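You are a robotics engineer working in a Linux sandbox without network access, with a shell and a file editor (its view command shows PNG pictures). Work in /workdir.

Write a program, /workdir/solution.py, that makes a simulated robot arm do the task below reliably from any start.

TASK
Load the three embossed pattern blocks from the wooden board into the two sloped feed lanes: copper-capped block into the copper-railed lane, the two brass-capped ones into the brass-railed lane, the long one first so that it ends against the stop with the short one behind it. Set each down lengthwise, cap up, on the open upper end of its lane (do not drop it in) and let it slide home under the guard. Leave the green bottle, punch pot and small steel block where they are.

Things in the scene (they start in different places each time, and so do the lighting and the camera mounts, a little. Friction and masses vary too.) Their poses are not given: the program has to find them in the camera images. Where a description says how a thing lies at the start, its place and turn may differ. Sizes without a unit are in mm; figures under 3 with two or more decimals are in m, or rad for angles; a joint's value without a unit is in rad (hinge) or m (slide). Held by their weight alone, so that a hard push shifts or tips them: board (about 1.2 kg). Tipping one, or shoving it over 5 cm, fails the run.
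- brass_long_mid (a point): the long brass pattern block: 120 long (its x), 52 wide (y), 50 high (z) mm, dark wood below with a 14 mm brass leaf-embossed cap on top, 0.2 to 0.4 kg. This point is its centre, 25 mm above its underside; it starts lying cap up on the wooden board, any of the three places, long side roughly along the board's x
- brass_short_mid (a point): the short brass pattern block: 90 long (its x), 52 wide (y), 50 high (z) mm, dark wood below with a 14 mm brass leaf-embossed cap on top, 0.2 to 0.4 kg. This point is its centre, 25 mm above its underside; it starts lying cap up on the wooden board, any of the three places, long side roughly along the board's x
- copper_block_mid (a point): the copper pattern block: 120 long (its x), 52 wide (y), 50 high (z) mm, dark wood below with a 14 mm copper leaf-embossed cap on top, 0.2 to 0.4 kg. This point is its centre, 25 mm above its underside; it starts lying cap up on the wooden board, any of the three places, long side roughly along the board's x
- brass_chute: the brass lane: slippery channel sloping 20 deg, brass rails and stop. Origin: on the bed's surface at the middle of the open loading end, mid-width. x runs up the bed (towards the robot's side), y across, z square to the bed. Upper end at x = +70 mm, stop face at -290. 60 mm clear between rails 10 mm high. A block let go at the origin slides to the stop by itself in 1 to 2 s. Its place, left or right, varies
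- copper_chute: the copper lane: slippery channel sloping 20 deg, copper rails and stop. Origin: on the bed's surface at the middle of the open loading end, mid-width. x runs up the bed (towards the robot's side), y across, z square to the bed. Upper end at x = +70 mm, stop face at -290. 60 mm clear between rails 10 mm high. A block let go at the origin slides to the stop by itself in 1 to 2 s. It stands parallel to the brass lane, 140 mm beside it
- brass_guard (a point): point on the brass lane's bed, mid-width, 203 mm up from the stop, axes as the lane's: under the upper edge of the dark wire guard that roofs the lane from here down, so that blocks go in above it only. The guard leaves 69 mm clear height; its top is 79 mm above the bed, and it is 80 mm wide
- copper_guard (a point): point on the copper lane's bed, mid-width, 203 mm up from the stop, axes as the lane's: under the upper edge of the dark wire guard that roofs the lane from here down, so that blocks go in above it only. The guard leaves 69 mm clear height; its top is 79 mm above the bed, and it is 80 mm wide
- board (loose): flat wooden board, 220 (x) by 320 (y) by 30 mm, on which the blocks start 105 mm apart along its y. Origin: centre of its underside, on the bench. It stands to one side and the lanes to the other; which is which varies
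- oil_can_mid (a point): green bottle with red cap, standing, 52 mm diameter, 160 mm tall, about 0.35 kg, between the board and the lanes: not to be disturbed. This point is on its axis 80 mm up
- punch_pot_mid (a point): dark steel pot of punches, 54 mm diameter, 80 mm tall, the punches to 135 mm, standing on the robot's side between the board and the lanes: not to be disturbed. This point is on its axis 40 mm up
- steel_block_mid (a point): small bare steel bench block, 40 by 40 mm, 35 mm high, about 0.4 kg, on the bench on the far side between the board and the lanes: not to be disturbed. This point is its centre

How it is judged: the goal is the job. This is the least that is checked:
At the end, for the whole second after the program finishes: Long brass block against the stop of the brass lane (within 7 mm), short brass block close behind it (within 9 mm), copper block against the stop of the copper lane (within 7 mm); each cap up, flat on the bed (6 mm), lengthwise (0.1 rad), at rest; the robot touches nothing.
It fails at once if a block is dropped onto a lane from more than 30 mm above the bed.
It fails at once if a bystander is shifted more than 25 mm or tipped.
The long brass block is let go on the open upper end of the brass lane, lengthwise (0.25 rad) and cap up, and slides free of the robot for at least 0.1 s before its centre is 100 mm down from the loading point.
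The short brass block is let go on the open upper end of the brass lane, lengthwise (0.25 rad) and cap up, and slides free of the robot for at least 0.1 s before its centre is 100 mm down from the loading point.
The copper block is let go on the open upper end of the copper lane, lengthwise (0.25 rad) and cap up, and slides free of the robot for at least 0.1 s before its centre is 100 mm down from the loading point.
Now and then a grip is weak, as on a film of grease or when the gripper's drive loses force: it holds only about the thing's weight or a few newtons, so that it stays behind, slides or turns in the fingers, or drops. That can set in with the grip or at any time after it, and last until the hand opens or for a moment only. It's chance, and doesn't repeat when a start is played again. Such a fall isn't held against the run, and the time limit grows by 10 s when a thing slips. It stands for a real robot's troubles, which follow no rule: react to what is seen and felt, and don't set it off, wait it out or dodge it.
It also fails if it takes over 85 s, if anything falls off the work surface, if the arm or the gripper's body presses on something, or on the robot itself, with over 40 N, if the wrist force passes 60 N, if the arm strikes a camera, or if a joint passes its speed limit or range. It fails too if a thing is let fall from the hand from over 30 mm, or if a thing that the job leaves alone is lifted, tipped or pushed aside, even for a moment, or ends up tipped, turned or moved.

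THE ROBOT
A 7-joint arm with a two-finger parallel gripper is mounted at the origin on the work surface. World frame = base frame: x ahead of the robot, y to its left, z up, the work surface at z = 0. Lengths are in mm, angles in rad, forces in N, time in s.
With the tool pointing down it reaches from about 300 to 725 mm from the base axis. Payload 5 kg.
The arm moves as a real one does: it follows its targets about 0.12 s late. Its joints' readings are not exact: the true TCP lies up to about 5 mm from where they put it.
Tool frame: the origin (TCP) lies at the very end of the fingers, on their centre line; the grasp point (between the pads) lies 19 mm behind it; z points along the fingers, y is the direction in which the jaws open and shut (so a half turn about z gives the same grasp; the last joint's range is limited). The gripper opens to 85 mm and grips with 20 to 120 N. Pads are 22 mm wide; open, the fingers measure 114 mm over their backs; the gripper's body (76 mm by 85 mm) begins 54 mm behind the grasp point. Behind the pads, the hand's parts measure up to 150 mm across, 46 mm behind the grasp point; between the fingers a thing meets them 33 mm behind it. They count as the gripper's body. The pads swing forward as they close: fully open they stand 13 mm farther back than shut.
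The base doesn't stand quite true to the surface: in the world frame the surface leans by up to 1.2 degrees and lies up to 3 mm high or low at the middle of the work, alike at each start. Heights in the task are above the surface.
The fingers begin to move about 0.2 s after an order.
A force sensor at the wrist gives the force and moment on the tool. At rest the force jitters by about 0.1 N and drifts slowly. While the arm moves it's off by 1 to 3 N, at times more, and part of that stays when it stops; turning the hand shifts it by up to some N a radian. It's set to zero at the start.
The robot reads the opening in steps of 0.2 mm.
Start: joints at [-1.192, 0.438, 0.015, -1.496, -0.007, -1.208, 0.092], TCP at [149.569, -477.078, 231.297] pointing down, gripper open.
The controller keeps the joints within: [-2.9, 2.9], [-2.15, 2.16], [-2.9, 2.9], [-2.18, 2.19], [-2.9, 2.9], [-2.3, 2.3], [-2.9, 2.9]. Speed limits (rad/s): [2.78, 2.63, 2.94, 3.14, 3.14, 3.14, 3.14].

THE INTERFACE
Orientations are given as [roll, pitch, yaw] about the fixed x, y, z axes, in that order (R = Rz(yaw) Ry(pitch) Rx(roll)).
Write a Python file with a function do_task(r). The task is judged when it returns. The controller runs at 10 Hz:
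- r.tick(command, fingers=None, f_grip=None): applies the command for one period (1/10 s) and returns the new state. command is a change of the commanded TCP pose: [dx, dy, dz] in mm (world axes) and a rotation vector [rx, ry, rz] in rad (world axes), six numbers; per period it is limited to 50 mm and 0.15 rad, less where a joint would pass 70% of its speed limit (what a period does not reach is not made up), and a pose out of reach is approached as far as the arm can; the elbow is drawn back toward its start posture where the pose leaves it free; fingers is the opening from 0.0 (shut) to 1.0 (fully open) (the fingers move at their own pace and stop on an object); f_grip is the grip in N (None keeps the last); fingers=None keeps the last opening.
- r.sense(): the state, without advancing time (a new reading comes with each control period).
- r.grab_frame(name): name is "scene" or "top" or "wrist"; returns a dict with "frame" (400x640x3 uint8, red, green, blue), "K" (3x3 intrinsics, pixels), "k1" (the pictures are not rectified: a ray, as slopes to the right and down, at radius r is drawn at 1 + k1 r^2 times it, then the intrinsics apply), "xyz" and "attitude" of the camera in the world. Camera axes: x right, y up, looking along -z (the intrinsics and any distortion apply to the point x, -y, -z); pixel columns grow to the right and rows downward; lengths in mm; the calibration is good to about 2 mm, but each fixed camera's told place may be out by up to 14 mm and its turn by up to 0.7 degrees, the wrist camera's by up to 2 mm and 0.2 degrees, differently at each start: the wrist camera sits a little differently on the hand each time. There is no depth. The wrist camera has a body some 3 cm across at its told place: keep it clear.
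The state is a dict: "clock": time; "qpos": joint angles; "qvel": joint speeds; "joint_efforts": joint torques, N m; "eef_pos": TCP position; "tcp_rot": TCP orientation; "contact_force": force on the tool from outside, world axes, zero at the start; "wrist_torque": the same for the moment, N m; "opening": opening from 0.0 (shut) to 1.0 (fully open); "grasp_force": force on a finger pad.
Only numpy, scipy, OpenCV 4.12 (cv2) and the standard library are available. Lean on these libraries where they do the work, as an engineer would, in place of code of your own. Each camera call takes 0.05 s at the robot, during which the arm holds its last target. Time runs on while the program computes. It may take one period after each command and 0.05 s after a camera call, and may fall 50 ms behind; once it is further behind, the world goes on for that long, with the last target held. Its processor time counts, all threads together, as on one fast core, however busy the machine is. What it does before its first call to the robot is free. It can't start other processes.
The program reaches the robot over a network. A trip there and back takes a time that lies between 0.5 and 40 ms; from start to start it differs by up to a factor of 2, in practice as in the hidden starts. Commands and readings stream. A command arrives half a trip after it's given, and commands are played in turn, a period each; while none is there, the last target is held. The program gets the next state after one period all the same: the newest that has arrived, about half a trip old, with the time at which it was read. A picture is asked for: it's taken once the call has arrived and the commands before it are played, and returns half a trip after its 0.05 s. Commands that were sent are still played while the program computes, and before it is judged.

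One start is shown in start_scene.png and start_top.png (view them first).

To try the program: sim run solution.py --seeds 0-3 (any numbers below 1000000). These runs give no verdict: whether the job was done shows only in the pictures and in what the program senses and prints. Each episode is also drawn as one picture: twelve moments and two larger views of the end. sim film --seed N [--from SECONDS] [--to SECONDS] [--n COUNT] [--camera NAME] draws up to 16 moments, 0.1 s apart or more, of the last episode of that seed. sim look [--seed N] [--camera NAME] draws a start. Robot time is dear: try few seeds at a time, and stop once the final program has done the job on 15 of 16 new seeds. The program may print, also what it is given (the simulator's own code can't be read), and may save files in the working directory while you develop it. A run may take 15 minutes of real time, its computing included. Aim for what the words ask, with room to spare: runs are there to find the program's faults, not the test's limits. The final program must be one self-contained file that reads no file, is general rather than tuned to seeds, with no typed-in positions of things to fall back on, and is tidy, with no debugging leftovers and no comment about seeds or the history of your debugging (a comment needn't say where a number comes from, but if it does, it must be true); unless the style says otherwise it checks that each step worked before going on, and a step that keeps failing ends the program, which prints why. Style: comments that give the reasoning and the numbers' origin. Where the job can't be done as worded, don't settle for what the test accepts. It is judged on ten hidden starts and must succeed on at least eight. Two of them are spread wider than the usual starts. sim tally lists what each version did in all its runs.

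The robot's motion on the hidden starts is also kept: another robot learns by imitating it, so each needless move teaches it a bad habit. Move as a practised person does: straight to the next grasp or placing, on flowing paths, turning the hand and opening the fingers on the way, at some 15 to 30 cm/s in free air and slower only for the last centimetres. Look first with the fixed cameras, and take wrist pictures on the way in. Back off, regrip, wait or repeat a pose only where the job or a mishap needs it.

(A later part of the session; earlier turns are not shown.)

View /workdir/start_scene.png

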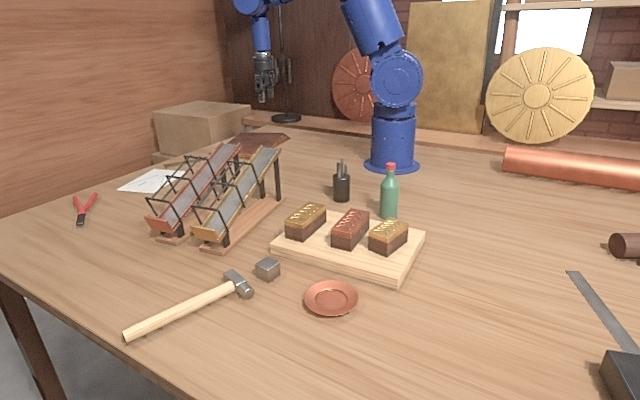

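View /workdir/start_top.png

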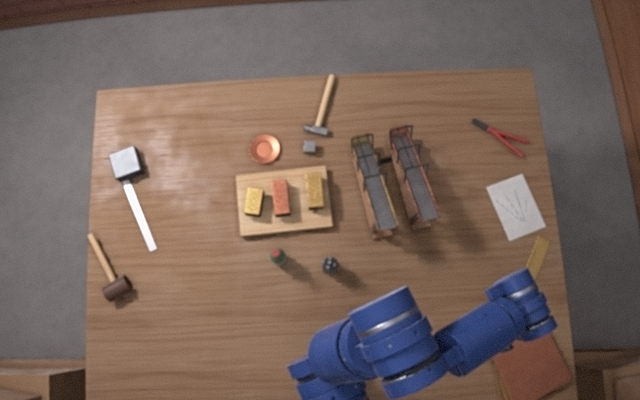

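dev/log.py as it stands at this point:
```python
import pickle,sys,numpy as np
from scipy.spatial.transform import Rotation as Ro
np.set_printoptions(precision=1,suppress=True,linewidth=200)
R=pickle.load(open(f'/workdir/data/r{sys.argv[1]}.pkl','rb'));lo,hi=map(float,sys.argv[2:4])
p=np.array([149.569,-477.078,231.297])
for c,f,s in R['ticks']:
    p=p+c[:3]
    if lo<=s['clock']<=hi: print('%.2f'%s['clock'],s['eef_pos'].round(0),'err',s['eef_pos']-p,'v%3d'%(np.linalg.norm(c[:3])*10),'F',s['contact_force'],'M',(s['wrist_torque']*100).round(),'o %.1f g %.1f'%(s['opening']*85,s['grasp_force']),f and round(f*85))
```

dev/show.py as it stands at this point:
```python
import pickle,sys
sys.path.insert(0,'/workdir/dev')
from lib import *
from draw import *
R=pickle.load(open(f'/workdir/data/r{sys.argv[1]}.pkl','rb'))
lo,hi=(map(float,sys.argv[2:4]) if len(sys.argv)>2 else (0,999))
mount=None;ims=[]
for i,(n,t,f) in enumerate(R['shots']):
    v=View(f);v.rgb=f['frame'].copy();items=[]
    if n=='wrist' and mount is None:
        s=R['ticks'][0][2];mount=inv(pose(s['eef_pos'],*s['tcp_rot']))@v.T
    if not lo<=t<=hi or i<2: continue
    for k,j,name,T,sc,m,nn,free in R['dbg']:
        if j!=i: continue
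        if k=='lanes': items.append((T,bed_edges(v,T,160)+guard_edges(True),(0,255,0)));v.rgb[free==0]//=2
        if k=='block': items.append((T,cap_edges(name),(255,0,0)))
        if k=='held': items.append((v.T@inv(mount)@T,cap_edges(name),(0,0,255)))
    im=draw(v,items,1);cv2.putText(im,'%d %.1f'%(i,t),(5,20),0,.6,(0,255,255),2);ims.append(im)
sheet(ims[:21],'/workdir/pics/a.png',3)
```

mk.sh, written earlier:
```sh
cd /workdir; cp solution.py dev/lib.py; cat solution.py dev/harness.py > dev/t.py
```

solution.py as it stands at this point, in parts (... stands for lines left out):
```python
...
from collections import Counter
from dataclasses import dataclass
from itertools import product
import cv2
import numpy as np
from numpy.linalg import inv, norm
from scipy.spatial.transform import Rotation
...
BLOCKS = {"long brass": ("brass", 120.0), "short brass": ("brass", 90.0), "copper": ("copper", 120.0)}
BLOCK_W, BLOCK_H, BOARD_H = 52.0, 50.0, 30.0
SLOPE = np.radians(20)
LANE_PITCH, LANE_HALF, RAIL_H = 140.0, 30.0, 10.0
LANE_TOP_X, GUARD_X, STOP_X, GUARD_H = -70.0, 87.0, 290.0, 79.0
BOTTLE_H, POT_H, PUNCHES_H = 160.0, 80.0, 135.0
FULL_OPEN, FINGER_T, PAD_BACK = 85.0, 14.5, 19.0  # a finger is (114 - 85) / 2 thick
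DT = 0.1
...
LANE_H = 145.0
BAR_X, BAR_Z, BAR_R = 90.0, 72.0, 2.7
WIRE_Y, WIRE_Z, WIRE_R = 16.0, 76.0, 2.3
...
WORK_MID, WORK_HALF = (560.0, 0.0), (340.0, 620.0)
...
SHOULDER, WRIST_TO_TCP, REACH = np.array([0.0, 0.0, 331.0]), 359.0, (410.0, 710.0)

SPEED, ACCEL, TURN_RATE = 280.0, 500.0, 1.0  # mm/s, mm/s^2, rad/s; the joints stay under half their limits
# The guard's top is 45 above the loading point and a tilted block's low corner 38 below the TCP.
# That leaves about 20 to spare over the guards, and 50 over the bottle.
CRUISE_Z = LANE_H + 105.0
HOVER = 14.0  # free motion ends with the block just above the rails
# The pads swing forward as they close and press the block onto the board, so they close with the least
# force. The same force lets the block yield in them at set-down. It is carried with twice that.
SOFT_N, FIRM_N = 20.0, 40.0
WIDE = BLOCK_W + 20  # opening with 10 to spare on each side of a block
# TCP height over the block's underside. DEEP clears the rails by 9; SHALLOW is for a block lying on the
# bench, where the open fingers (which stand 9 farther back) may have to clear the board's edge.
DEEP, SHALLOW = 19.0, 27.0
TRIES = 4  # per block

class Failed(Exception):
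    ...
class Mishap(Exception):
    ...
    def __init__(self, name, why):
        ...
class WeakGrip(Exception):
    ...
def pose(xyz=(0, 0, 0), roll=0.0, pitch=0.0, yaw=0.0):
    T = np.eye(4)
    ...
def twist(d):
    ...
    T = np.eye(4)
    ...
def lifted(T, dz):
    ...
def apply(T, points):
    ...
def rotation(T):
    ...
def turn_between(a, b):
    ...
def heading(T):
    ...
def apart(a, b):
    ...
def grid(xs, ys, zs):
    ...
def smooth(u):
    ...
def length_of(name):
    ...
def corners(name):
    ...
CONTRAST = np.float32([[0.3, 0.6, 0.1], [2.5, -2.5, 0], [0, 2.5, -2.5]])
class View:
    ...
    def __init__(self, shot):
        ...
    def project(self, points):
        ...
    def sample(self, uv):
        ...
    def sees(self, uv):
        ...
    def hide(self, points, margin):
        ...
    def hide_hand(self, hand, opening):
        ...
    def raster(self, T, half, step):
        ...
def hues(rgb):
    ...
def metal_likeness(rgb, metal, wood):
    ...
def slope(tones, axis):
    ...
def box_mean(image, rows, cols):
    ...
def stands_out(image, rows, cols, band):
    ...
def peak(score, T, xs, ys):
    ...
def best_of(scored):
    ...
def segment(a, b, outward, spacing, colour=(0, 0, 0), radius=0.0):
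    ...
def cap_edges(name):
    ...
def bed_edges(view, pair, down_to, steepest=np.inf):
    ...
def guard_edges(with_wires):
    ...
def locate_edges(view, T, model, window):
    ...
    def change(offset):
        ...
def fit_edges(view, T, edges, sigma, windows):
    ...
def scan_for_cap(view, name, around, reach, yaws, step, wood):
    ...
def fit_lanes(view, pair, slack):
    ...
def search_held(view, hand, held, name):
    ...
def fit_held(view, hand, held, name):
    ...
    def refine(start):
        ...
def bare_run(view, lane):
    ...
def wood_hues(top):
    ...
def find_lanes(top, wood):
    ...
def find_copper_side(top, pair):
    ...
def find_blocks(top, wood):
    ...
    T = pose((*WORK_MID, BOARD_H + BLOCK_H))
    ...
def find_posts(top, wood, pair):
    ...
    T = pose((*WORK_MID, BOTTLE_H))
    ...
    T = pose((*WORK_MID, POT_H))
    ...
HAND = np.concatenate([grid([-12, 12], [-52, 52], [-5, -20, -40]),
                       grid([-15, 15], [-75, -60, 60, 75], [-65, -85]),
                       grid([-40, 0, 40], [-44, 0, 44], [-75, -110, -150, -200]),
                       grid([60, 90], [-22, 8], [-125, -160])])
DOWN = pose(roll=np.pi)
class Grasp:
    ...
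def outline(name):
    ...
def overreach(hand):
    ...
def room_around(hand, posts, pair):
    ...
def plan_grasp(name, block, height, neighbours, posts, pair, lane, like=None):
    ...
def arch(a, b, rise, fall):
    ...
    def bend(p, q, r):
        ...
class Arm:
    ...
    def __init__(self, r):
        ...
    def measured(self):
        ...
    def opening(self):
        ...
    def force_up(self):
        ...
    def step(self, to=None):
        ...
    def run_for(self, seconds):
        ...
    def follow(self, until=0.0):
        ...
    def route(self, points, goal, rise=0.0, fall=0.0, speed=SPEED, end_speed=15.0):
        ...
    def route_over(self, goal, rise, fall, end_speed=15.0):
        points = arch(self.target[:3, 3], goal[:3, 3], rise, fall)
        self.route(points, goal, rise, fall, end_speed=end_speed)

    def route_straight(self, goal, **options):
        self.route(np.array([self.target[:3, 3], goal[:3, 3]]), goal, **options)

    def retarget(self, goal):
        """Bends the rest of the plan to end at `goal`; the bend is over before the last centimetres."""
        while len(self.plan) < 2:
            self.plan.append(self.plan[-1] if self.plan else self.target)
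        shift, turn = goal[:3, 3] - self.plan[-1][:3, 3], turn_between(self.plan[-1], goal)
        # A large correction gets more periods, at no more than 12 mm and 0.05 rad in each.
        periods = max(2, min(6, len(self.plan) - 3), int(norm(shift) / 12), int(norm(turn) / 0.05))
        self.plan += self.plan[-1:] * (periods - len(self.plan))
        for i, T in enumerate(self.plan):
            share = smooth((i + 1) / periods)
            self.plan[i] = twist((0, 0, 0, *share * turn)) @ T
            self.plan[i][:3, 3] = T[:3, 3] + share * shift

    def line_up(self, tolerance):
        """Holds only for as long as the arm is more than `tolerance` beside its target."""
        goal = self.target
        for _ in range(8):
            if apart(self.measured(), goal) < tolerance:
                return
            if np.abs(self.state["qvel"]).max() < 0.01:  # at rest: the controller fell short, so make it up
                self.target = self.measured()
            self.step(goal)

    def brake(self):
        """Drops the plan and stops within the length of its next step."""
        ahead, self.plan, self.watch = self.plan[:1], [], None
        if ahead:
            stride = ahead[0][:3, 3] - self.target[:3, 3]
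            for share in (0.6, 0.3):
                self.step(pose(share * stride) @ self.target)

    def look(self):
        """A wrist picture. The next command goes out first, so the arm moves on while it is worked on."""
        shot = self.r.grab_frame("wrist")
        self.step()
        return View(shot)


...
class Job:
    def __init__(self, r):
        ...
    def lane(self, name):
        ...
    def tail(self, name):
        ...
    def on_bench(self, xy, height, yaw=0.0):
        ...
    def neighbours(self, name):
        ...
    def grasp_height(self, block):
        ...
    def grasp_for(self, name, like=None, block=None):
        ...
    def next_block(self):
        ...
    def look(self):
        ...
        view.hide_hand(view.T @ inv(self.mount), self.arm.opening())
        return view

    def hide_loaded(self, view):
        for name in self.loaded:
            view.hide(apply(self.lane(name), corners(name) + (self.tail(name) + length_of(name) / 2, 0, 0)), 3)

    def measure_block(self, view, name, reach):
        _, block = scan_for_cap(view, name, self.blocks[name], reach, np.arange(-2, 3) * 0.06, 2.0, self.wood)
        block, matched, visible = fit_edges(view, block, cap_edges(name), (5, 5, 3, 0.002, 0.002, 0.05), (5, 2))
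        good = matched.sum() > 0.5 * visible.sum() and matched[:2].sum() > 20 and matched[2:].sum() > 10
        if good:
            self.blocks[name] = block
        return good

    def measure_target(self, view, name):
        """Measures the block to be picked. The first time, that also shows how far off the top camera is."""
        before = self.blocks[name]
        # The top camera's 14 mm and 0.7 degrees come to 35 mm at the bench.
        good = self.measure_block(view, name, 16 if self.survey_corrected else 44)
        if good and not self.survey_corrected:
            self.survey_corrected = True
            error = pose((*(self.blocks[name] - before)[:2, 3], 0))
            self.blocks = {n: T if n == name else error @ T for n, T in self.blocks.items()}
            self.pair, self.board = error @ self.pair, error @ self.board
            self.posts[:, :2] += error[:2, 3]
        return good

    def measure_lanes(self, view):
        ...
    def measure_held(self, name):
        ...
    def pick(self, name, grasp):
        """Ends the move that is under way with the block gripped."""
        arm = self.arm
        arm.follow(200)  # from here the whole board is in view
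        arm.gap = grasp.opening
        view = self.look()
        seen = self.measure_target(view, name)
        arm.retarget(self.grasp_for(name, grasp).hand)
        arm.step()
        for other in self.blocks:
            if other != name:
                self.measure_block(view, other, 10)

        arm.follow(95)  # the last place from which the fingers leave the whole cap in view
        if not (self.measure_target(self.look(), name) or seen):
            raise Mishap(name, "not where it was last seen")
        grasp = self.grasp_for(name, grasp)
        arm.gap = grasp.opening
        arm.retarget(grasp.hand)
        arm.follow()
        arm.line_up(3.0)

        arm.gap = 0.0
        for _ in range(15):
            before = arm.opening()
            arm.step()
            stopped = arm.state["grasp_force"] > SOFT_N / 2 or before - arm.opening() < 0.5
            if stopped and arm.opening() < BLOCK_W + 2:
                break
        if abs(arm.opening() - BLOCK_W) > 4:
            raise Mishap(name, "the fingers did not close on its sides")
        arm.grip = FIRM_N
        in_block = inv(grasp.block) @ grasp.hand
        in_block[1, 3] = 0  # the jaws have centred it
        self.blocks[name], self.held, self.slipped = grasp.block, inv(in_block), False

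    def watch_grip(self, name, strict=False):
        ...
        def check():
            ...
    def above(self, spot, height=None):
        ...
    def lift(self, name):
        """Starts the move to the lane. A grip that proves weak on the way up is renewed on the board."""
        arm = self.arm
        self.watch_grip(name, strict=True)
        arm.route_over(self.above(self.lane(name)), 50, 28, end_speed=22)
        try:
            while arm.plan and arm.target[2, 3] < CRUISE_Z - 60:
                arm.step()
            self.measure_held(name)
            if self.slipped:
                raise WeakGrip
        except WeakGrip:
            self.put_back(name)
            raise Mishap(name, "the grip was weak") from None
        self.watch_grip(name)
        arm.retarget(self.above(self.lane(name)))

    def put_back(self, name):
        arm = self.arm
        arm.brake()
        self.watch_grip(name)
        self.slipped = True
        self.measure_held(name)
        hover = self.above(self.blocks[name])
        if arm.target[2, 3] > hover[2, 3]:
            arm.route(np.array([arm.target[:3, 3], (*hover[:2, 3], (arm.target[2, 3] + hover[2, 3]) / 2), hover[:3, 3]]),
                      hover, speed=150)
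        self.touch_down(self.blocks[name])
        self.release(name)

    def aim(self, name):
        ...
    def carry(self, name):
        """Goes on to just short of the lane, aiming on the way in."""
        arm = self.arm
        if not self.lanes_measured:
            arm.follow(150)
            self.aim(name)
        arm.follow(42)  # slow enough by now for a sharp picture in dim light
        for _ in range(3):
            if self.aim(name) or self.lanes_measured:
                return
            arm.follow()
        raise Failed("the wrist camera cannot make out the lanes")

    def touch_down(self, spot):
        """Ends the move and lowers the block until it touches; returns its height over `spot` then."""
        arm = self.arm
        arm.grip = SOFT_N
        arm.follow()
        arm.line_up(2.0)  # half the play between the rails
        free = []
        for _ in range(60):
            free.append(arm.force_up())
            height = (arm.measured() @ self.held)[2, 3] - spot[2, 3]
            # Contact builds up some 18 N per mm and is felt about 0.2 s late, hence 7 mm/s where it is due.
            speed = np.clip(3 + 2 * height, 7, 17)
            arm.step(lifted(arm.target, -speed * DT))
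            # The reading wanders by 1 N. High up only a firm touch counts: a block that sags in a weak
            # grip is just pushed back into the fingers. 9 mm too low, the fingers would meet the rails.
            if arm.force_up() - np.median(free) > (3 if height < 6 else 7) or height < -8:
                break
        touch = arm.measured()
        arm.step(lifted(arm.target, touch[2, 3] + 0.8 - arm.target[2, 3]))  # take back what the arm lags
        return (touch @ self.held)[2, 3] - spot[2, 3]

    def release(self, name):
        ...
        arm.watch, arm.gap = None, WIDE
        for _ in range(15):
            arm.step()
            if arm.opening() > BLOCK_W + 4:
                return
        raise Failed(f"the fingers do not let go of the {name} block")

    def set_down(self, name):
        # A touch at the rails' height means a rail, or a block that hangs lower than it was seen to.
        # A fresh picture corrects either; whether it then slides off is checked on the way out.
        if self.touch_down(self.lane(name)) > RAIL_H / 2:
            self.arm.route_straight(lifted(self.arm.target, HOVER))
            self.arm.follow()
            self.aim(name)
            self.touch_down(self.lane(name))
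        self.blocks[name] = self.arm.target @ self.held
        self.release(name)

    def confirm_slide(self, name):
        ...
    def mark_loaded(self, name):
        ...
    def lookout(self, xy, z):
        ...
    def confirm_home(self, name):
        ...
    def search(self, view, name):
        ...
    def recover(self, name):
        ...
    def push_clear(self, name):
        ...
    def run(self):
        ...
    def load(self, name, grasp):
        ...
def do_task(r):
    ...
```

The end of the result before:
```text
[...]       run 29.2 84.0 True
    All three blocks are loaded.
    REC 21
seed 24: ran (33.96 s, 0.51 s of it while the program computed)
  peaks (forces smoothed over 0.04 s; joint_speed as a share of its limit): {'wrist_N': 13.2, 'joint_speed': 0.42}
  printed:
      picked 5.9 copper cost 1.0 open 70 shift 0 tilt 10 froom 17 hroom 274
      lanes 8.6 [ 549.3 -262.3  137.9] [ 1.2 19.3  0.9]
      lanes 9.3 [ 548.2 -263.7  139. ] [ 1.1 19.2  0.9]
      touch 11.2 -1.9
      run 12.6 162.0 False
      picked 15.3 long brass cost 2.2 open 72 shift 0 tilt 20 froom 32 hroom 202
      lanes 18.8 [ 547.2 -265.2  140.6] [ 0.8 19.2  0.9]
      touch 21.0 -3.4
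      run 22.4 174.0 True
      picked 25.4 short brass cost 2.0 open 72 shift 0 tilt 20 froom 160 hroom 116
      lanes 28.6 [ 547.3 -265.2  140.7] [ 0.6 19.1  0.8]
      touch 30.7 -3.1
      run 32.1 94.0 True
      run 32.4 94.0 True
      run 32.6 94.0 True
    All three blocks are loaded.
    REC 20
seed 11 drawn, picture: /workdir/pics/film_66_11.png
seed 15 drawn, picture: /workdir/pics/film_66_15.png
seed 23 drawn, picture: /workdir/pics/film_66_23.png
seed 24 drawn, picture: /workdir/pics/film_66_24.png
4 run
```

```bash
cd /workdir; sed -n '/seed 15:/,/REC/p' dev/o1.txt | grep -E 'held|block'; python3 dev/log.py 22 15.0 19.6; python3 dev/show.py 22
```

View /workdir/pics/a.png

```text
      block 2.3 long brass [ 567.8 -196.5   30.3] [ 0.   0.  -6.7] 
      block 2.4 copper [533.6 -97.7  30. ] [0.  0.  6.3] BAD
      block 2.4 short brass [ 571.4 -301.2   30. ] [ 0.   0.  24.3] BAD
      block 2.9 long brass [ 566.  -198.    25.1] [ 0.  0. -6.] 
      held 5.0 [0.8 1.7 0. ] [-0.  -0.4 -0.4]
      held 6.6 [0.3 0.1 0.6] [ 0.  -0.4 -0.1]
      held 7.3 [ 0.  -0.1 -0.2] [ 0.  -0.1 -0. ]
      block 11.6 copper [532.1 -98.3  29.3] [0.6 0.1 7.1] 
      block 11.7 short brass [ 571.4 -301.2   30. ] [ 0.6 -0.1 24.3] BAD
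      block 12.2 copper [529.7 -98.   24.8] [0.6 0.1 6.9] 
      held 14.4 [-0.4  1.   0.4] [-0.  -0.4  0.1]
      held 15.7 [ 0.2  0.6 -1. ] [-0.  -0.2 -0.1]
      held 17.3 [ 0.2 -0.  -0.2] [ 0.  -0.2 -0. ]
      block 22.0 short brass [ 571.4 -301.2   30. ] [ 0.6 -0.1 24.3] BAD
      block 22.6 short brass [ 566.8 -304.5   24. ] [ 0.6 -0.1 24.3] 
      held 25.2 [0.4 1.7 1. ] [-0.  -0.1 -0.1]
      held 27.6 [-0.1  0.1  0.9] [-0.  -0.3 -0.1]
    All three blocks are loaded.
15.08 [460.  70. 252.] err [ 13.3 -35.2   6.1] v220 F [ 1.9 -0.7 -1.2] M [  2. -16.  -0.] o 51.3 g 42.2 0.0
15.18 [451.  92. 249.] err [ 12.6 -32.    8. ] v199 F [-0.5  1.9 -3.3] M [ -0. -16.   0.] o 51.3 g 42.2 0.0
15.28 [446. 111. 246.] err [ 13.4 -27.7  11.9] v178 F [-0.5  0.2 -2.8] M [  2. -22.  -0.] o 51.3 g 42.2 0.0
15.38 [439. 128. 242.] err [ 11.1 -23.   17.1] v157 F [-0.6  1.2 -1.4] M [  5. -28.  -1.] o 51.3 g 42.2 0.0
15.48 [433. 141. 234.] err [  7.4 -16.2  20.5] v135 F [-1.5  0.  -1.1] M [  3. -24.  -0.] o 51.3 g 42.2 0.0
15.66 [425. 154. 215.] err [ 0.4 -3.9 13.2] v115 F [-3.2  0.8 -3.8] M [  1. -16.  -0.] o 51.3 g 42.2 0.0
15.76 [426. 157. 207.] err [ 1.3 -1.2 13.8] v 89 F [-1.   0.4 -3.9] M [  1. -30.   0.] o 51.3 g 42.2 0.0
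15.86 [425. 157. 197.] err [ 0.4 -0.6 11.1] v 68 F [-1.2  1.4 -3.1] M [ -2. -28.   1.] o 51.3 g 42.2 0.0
15.96 [425. 157. 189.] err [-0.3 -0.5  7.8] v 52 F [-1.8 -1.6 -2.8] M [ -2. -28.   0.] o 51.3 g 42.2 0.0
16.06 [425. 157. 182.] err [-0.1 -0.2  4.9] v 32 F [-1.9 -0.6 -2.7] M [ -2. -29.   1.] o 51.3 g 42.2 0.0
16.16 [425. 157. 178.] err [-0.1 -0.   2.7] v 16 F [-1.4 -0.  -3.2] M [ -2. -28.  -0.] o 51.3 g 42.2 0.0
16.26 [425. 158. 176.] err [0.  0.1 2.4] v 16 F [-0.8  0.2 -3.1] M [ -3. -27.  -0.] o 51.3 g 42.2 0.0
16.36 [425. 158. 175.] err [0.2 0.6 2.6] v 16 F [-0.9  0.4 -3.2] M [ -1. -28.  -0.] o 51.3 g 42.2 0.0
16.46 [425. 159. 173.] err [0.1 1.1 2.6] v 16 F [-0.8 -0.1 -3.2] M [ -3. -27.  -0.] o 51.3 g 42.2 0.0
16.56 [425. 159. 171.] err [-0.1  1.2  2.4] v 16 F [-1.3  0.3 -3. ] M [ -2. -27.   0.] o 51.3 g 42.2 0.0
16.66 [425. 159. 170.] err [0.5 1.4 2.6] v 16 F [ 4.4 -3.  23.1] M [ 18. -95. -11.] o 51.3 g 45.4 0.0
16.76 [427. 159. 169.] err [ 1.6  1.8 -1.8] v 38 F [ 7.4 -4.  33.1] M [  31. -102.  -18.] o 51.3 g 46.8 0.0
16.86 [427. 159. 169.] err [ 1.6  1.8 -4.8] v 30 F [ 7.5 -3.8 33.3] M [  33. -101.  -18.] o 51.3 g 46.8 0.0
16.96 [427. 159. 169.] err [ 1.6  1.8 -9.9] v 51 F [11.7 -2.2 21.5] M [  39. -210.  -28.] o 51.3 g 45.4 0.0
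17.06 [424. 158. 171.] err [ -1.    0.9 -12.3] v 36 F [-0.1  0.6 -2.4] M [  3. -12.   0.] o 51.3 g 42.3 0.0
17.16 [422. 158. 174.] err [ -3.    0.2 -10.9] v 20 F [-1.8  0.3 -3.3] M [ -4. -22.   1.] o 51.3 g 42.2 0.0
17.34 [425. 159. 183.] err [-0.4  1.2 -2.1] v  0 F [-1.6 -0.6 -2.4] M [ -2. -28.   0.] o 51.3 g 42.2 0.0
17.44 [425. 159. 184.] err [-0.5  2.7  2.3] v 35 F [-1.2 -0.2 -3. ] M [ -2. -28.  -0.] o 51.3 g 42.2 0.0
17.54 [425. 159. 184.] err [-0.7  4.3  5.5] v 35 F [-1.2 -0.2 -2.8] M [ -3. -27.   0.] o 51.3 g 42.2 0.0
17.64 [426. 158. 183.] err [ 0.2  7.9 10.1] v 72 F [-1.1  1.  -2.3] M [  4. -30.  -1.] o 51.3 g 42.2 0.0
17.74 [427. 154. 179.] err [0.5 4.  6.3] v  0 F [-1.2 -0.2 -3.1] M [ -2. -27.   0.] o 51.3 g 42.2 0.0
17.84 [426. 151. 176.] err [-0.1  0.2  5. ] v 16 F [-1.6 -0.7 -3.5] M [ -9. -23.   2.] o 51.3 g 42.2 0.0
17.94 [427. 150. 174.] err [ 0.7 -0.2  4.4] v 16 F [-1.2 -0.1 -2.2] M [ -3. -27.   1.] o 51.3 g 42.2 0.0
18.04 [427. 150. 171.] err [ 0.6 -0.2  3.4] v 16 F [-1.6  0.2 -2.2] M [ -3. -27.   1.] o 51.3 g 42.2 0.0
18.14 [426. 150. 169.] err [ 0.2 -0.3  2.6] v 16 F [-1.2 -0.7 -3. ] M [ -2. -26.   0.] o 51.3 g 42.2 0.0
18.24 [426. 150. 167.] err [ 0.1 -0.3  1.9] v 11 F [-0.7 -0.6 -3.3] M [ -3. -26.   1.] o 51.3 g 42.2 0.0
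18.34 [426. 150. 165.] err [ 0.1 -0.3  1.4] v  7 F [-1.  -0.2 -2.8] M [ -3. -26.   0.] o 51.3 g 42.2 0.0
18.44 [426. 150. 164.] err [ 0.1 -0.2  1.1] v  6 F [-1.  -0.6 -3.1] M [ -3. -27.   0.] o 51.3 g 42.2 0.0
18.54 [426. 150. 164.] err [ 0.1 -0.2  1. ] v  6 F [-0.9 -0.3 -3. ] M [ -3. -27.   2.] o 51.3 g 42.2 0.0
18.64 [426. 150. 163.] err [ 0.2 -0.2  1. ] v  6 F [-1.1  0.1 -2.8] M [ -3. -27.   1.] o 51.3 g 42.2 0.0
18.74 [426. 150. 162.] err [ 0.1 -0.2  1. ] v  6 F [-1.  -0.2 -2.8] M [ -2. -27.   1.] o 51.3 g 42.2 0.0
18.84 [426. 150. 161.] err [ 0.1 -0.2  1. ] v  6 F [-1.2  0.4 -2.6] M [ -4. -26.   1.] o 51.3 g 42.2 0.0
18.94 [426. 150. 161.] err [ 0.1 -0.2  0.9] v  6 F [-1.3 -0.1 -2.7] M [ -2. -26.  -0.] o 51.3 g 42.2 0.0
19.04 [426. 150. 160.] err [ 0.1 -0.1  0.9] v  6 F [-1.2 -0.2 -2.9] M [ -3. -27.   1.] o 51.3 g 42.2 0.0
19.14 [426. 150. 159.] err [ 0.1 -0.1  0.9] v  6 F [-1.2  0.  -3. ] M [ -3. -27.   0.] o 51.3 g 42.2 0.0
19.24 [426. 150. 159.] err [ 0.1 -0.1  0.9] v  6 F [-1.2 -0.3 -2.8] M [ -3. -26.   0.] o 51.3 g 42.2 0.0
19.34 [427. 150. 158.] err [ 0.7 -0.4  1.2] v  6 F [0.7 0.2 4.9] M [ 21. -53.  -6.] o 51.3 g 43.2 0.0
19.44 [427. 150. 158.] err [ 1.4 -0.7  4.4] v 35 F [ 2.4 -1.2 14.7] M [ 27. -45.  -8.] o 51.3 g 44.4 0.0
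19.54 [429. 150. 157.] err [ 3.3 -0.5  3.6] v  0 F [11.4 -2.9 50.8] M [ 79. -44. -26.] o 51.3 g 48.7 72
```

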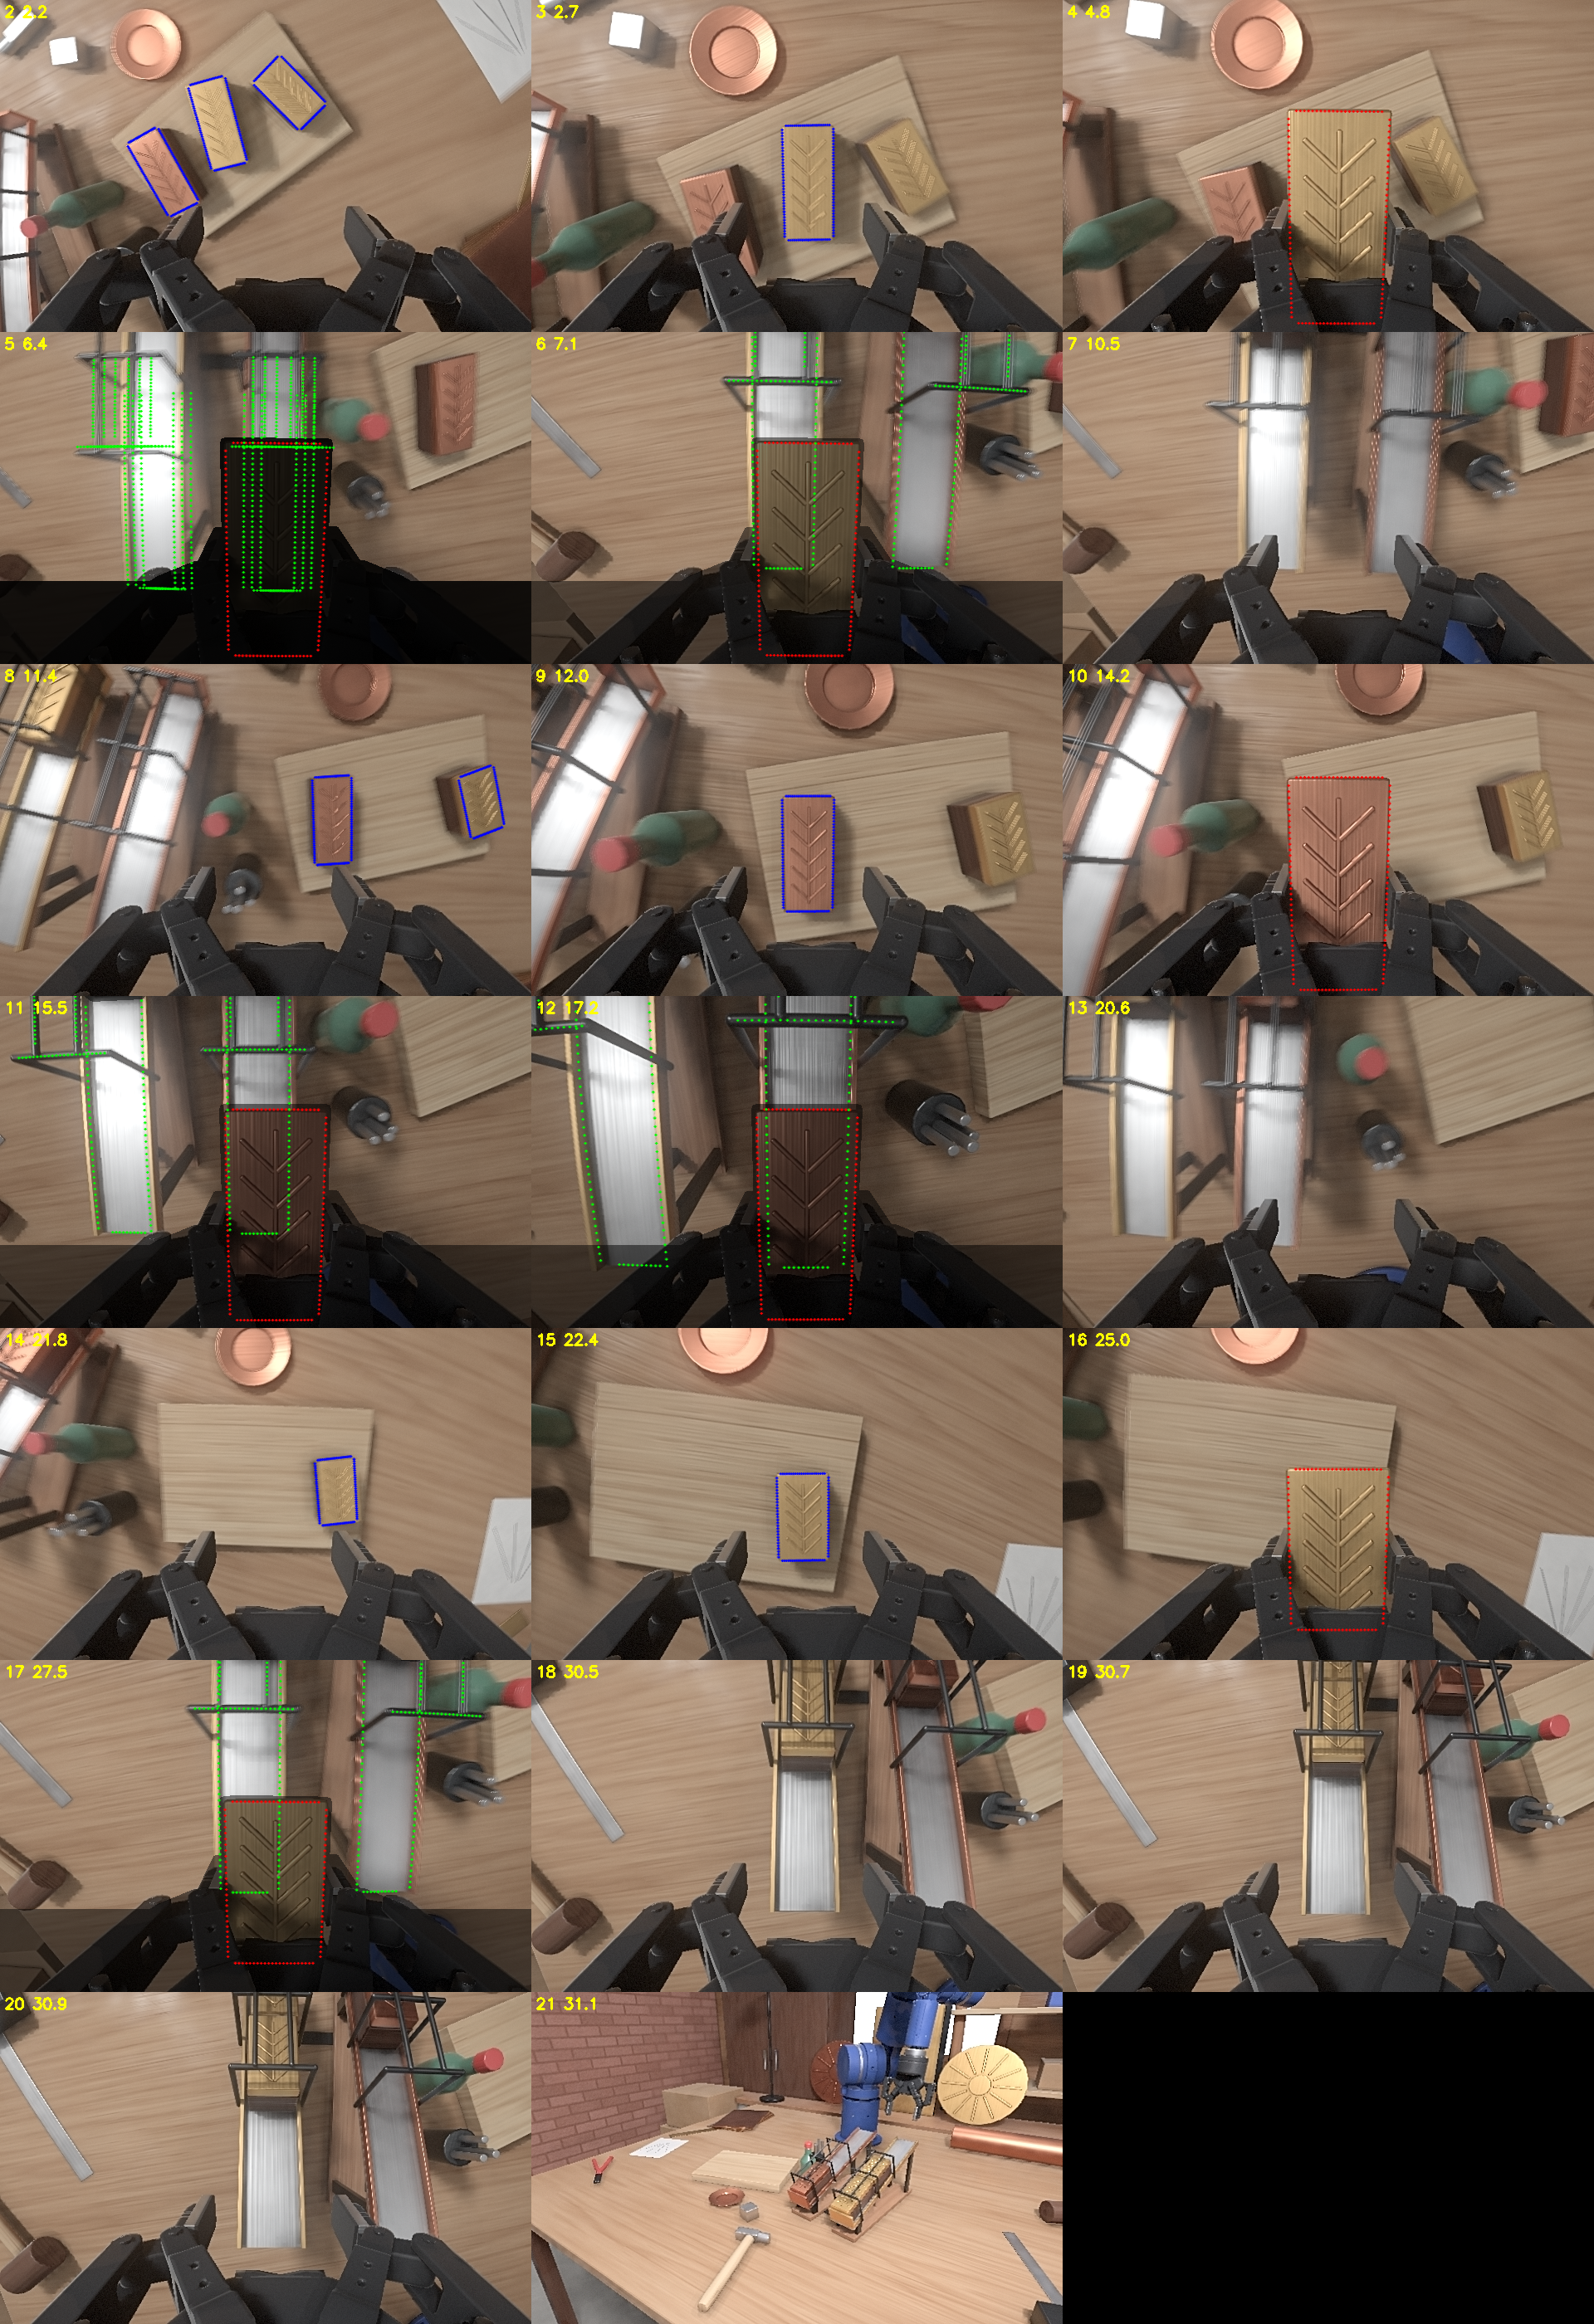

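```bash
cd /workdir; python3 - <<'E'
s=open('solution.py').read()
def rep(a,b):
    global s
    assert s.count(a)==1,a
    s=s.replace(a,b)
rep('''# The pads swing forward as they close and press the block onto the board, so they close with the least
# force. The same force lets the block yield in them at set-down. It is carried with twice that.
''','''# The pads swing forward as they close and press the block onto the board, so they close with the least
# force. It is doubled as the block comes up.
''')
a=s.index('    def line_up(');b=s.index('    def brake(')
s=s[:a]+'''    def line_up(self, tolerance):
        """Holds only for as long as the arm is more than `tolerance` beside its target."""
        goal = self.target
        for waited in range(12):
            if apart(self.measured(), goal) < tolerance:
                return
            if waited == 7:  # lag and friction are over by now: the controller fell short, so make it up
                self.target = pose((*(self.measured() - goal)[:2, 3], 0)) @ goal
            self.step(goal)

    def open_fingers(self):
        """Opens to clear a block; returns as soon as the fingers are off it."""
        self.watch, self.gap, self.grip = None, WIDE, SOFT_N
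        for _ in range(20):
            if self.opening() > BLOCK_W + 4:
                return
            self.step()
        raise Failed("the fingers do not open")

'''+s[b:]
a=s.index('    def measure_block(');b=s.index('    def measure_target(')
s=s[:a]+'''    def measure_block(self, view, name, reach):
        """Updates the pose of a block that lies within `reach` of its last known place; True if it is seen."""
        score, rough = scan_for_cap(view, name, self.blocks[name], reach, np.arange(-2, 3) * 0.06, 2.0, self.wood)
        block, matched, visible = fit_edges(view, rough, cap_edges(name), (5, 5, 3, 0.002, 0.002, 0.05), (5, 2))
        if matched.sum() > 0.5 * visible.sum() and matched[:2].sum() > 20 and matched[2:].sum() > 10:
            self.blocks[name] = block
        elif score > 1.0:  # blurred by the motion, but surely the cap
            self.blocks[name] = rough
        else:
            return False
        return True

'''+s[b:]
rep('''        arm.gap = grasp.opening
        arm.retarget(grasp.hand)
''','''        arm.gap = grasp.opening
        if apart(grasp.hand, arm.plan[-1]) < 9:
            arm.retarget(grasp.hand)
        else:  # too much to take up before the fingers are down between the blocks
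            arm.brake()
            arm.route_down(grasp.hand, 45)
''')
rep('''    def retarget(self''','''    def route_down(self, goal, fall, **options):
        """To `goal`, coming straight down for the last `fall` mm."""
        over = (*goal[:2, 3], min(goal[2, 3] + fall, self.target[2, 3]))
        self.route(np.array([self.target[:3, 3], over, goal[:3, 3]]), goal, fall=fall, **options)

    def retarget(self''')
rep('''            arm.route(np.array([arm.target[:3, 3], (*hover[:2, 3], (arm.target[2, 3] + hover[2, 3]) / 2), hover[:3, 3]]),
                      hover, speed=150)
        self.touch_down(self.blocks[name])
        self.release(name)
''','''            arm.route_down(hover, 50)
        self.touch_down(self.blocks[name])
        arm.open_fingers()
''')
rep('''        arm.follow(42)  # slow enough by now for a sharp picture in dim light
        for _ in range(3):
            if self.aim(name) or self.lanes_measured:
                return
            arm.follow()
        raise Failed("the wrist camera cannot make out the lanes")
''','''        # In dim light a picture taken on the move puts the lanes some 3 mm out, so the one that counts
        # is taken when the hand is slow and goes straight down.
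        arm.follow(17)
        for _ in range(3):
            if self.aim(name):
                return
            arm.follow()
        if not self.lanes_measured:
            raise Failed("the wrist camera cannot make out the lanes")
''')
rep("50, 28, end_speed=22","50, 32, end_speed=22")
rep("        arm.grip = SOFT_N\n        arm.follow()\n","        arm.follow()\n")
rep("np.clip(3 + 2 * height, 7, 17)","np.clip(6 + 2 * height, 7, 17)")
a=s.index('        touch = arm.measured()');b=s.index('    def set_down(')
s=s[:a]+'''        arm.step(lifted(arm.target, 0.3 * speed))  # take back what was commanded beyond the touch
        return height

'''+s[b:]
rep("        self.release(name)\n","        self.arm.open_fingers()\n")
rep('''            arm.follow()
            while arm.opening() < BLOCK_W and arm.state["clock"] < 100:
                arm.step()
''','''            arm.follow()
            arm.open_fingers()
''')
open('solution.py','w').write(s)
E
sh dev/mk.sh; sim run dev/t.py --seeds 11,15,25,26,27,28 > dev/o1.txt; grep -vE '^ +(block|held|run).*[^D]$|drawn' dev/o1.txt
```

```text
seed 11: ran (31.17 s, 0.13 s of it while the program computed)
  peaks (forces smoothed over 0.04 s; joint_speed as a share of its limit): {'wrist_N': 30.08, 'joint_speed': 0.27}
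  printed:
      picked 4.0 long brass cost 0.2 open 68 shift 0 tilt 10 froom 12 hroom 121
      lanes 6.6 BAD
      lanes 6.6 BAD
      lanes 6.6 BAD
      lanes 7.5 [494.5 242.4 143.1] [ 1.3 19.7 -8.9]
      touch 9.0 1.2
      picked 13.6 copper cost 0.2 open 72 shift 0 tilt 10 froom 45 hroom 152
      lanes 16.7 [494.1 242.4 143.7] [ 1.4 19.8 -8.8]
      touch 18.0 1.6
      picked 22.5 short brass cost 0.6 open 72 shift 0 tilt 10 froom 160 hroom 275
      lanes 26.6 [494.5 242.7 143.4] [ 1.2 19.7 -9. ]
      touch 28.1 -0.8
    All three blocks are loaded.
    REC 26
seed 15: ran (31.07 s, 0.14 s of it while the program computed)
  peaks (forces smoothed over 0.04 s; joint_speed as a share of its limit): {'wrist_N': 34.22, 'joint_speed': 0.29}
  printed:
      block 2.5 copper [533.6 -97.7  30. ] [0.  0.  6.3] BAD
      picked 4.0 long brass cost 0.1 open 72 shift 0 tilt 10 froom 29 hroom 133
      lanes 6.6 BAD
      lanes 6.6 BAD
      lanes 6.6 BAD
      lanes 7.5 [428.8 227.5 143.7] [ 1.5 20.2 -8.6]
      touch 9.2 -1.6
      picked 13.2 copper cost 0.5 open 72 shift 0 tilt 10 froom 136 hroom 39
      lanes 15.8 BAD
      lanes 16.2 BAD
      lanes 16.6 [429.5 226.6 145.7] [ 1.6 20.  -8.5]
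      touch 18.4 -3.1
      picked 22.6 short brass cost 1.1 open 72 shift 0 tilt 10 froom 160 hroom 238
    searchheld 23.7
      held 23.7 BAD
      lanes 26.4 [428.9 227.4 143.7] [ 1.5 20.1 -8.5]
      touch 27.9 -1.6
    All three blocks are loaded.
    REC 25
seed 25: ran (28.96 s, 0.23 s of it while the program computed)
  peaks (forces smoothed over 0.04 s; joint_speed as a share of its limit): {'wrist_N': 34.13, 'joint_speed': 0.34}
  printed:
      picked 3.8 long brass cost 0.0 open 72 shift 0 tilt 10 froom 26 hroom 145
      lanes 5.7 [469.8 146.8 145.3] [ 1.2 19.6 -1.8]
      lanes 6.6 [470.3 147.3 144.7] [ 1.4 19.6 -1.9]
      touch 8.2 -1.6
      block 10.8 short brass [ 483.8 -186.7   28.4] [ 0.9 -0.8 19.7] BAD
      picked 12.4 copper cost 0.2 open 72 shift 0 tilt 10 froom 160 hroom 241
      lanes 16.0 [470.5 148.1 144.1] [ 1.4 19.5 -1.9]
      touch 17.9 -3.6
      picked 21.9 short brass cost 0.8 open 72 shift 0 tilt 10 froom 160 hroom 63
      lanes 24.4 [470.4 147.2 144.4] [ 1.5 19.6 -1.9]
      touch 25.9 -0.8
    All three blocks are loaded.
    REC 24
seed 26: ran (29.71 s, 0.26 s of it while the program computed)
  peaks (forces smoothed over 0.04 s; joint_speed as a share of its limit): {'wrist_N': 35.91, 'joint_speed': 0.35}
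  printed:
      picked 4.1 long brass cost 0.2 open 68 shift 0 tilt 10 froom 12 hroom 118
      lanes 6.4 BAD
      lanes 6.4 BAD
      lanes 6.4 BAD
      lanes 7.2 BAD
      lanes 7.2 BAD
      lanes 7.2 BAD
      lanes 7.6 [513.4 144.  143.8] [ 1.4 19.4  5.1]
      touch 9.5 -3.1
      picked 13.3 copper cost 0.2 open 72 shift 0 tilt 10 froom 111 hroom 70
      lanes 15.5 BAD
      lanes 15.9 BAD
      lanes 16.3 BAD
      touch 17.7 0.0
      picked 21.6 short brass cost 1.2 open 72 shift 0 tilt 10 froom 160 hroom 238
      lanes 25.0 [513.4 144.4 143.1] [ 1.3 19.3  5.1]
      touch 26.6 -1.5
    All three blocks are loaded.
    REC 27
seed 27: ran (29.47 s, 0.14 s of it while the program computed)
  peaks (forces smoothed over 0.04 s; joint_speed as a share of its limit): {'wrist_N': 26.8, 'joint_speed': 0.3}
  printed:
      picked 4.7 long brass cost 1.1 open 72 shift 0 tilt 10 froom 22 hroom 57
    searchheld 5.7
      lanes 6.5 [ 482.  -166.5  140.3] [ 1.1 19.1 -2.8]
      lanes 7.5 [ 479.9 -168.1  140.3] [ 0.9 19.1 -2.8]
      touch 9.2 -1.6
      picked 13.3 copper cost 1.4 open 72 shift 0 tilt 10 froom 36 hroom 126
      lanes 15.8 [ 481.1 -166.8  140.2] [ 1.  19.2 -2.8]
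      touch 17.3 -0.7
      picked 21.4 short brass cost 2.6 open 72 shift 0 tilt 10 froom 160 hroom 163
      lanes 24.7 [ 479.8 -168.2  140.4] [ 0.8 19.2 -2.8]
      touch 26.3 -2.0
    All three blocks are loaded.
    REC 28
seed 28: ran (30.52 s, 0.18 s of it while the program computed)
  peaks (forces smoothed over 0.04 s; joint_speed as a share of its limit): {'wrist_N': 31.54, 'joint_speed': 0.28}
  printed:
      picked 3.9 long brass cost 1.7 open 68 shift -24 tilt 10 froom 13 hroom 136
      lanes 6.3 [535.4 300.9 146.7] [ 0.9 19.6 -8.8]
      lanes 7.2 [536.  301.2 145.9] [ 1.  19.7 -8.8]
      touch 8.6 0.2
      picked 12.5 short brass cost 0.5 open 72 shift 0 tilt 10 froom 134 hroom 51
      lanes 15.4 [535.9 300.8 145.9] [ 1.  19.6 -8.9]
      touch 17.2 -2.9
      picked 21.8 copper cost 1.5 open 72 shift 0 tilt 20 froom 160 hroom 232
      lanes 25.9 [536.3 300.9 144.1] [ 1.2 19.5 -8.9]
      touch 27.3 0.2
    All three blocks are loaded.
    REC 29
6 run
```

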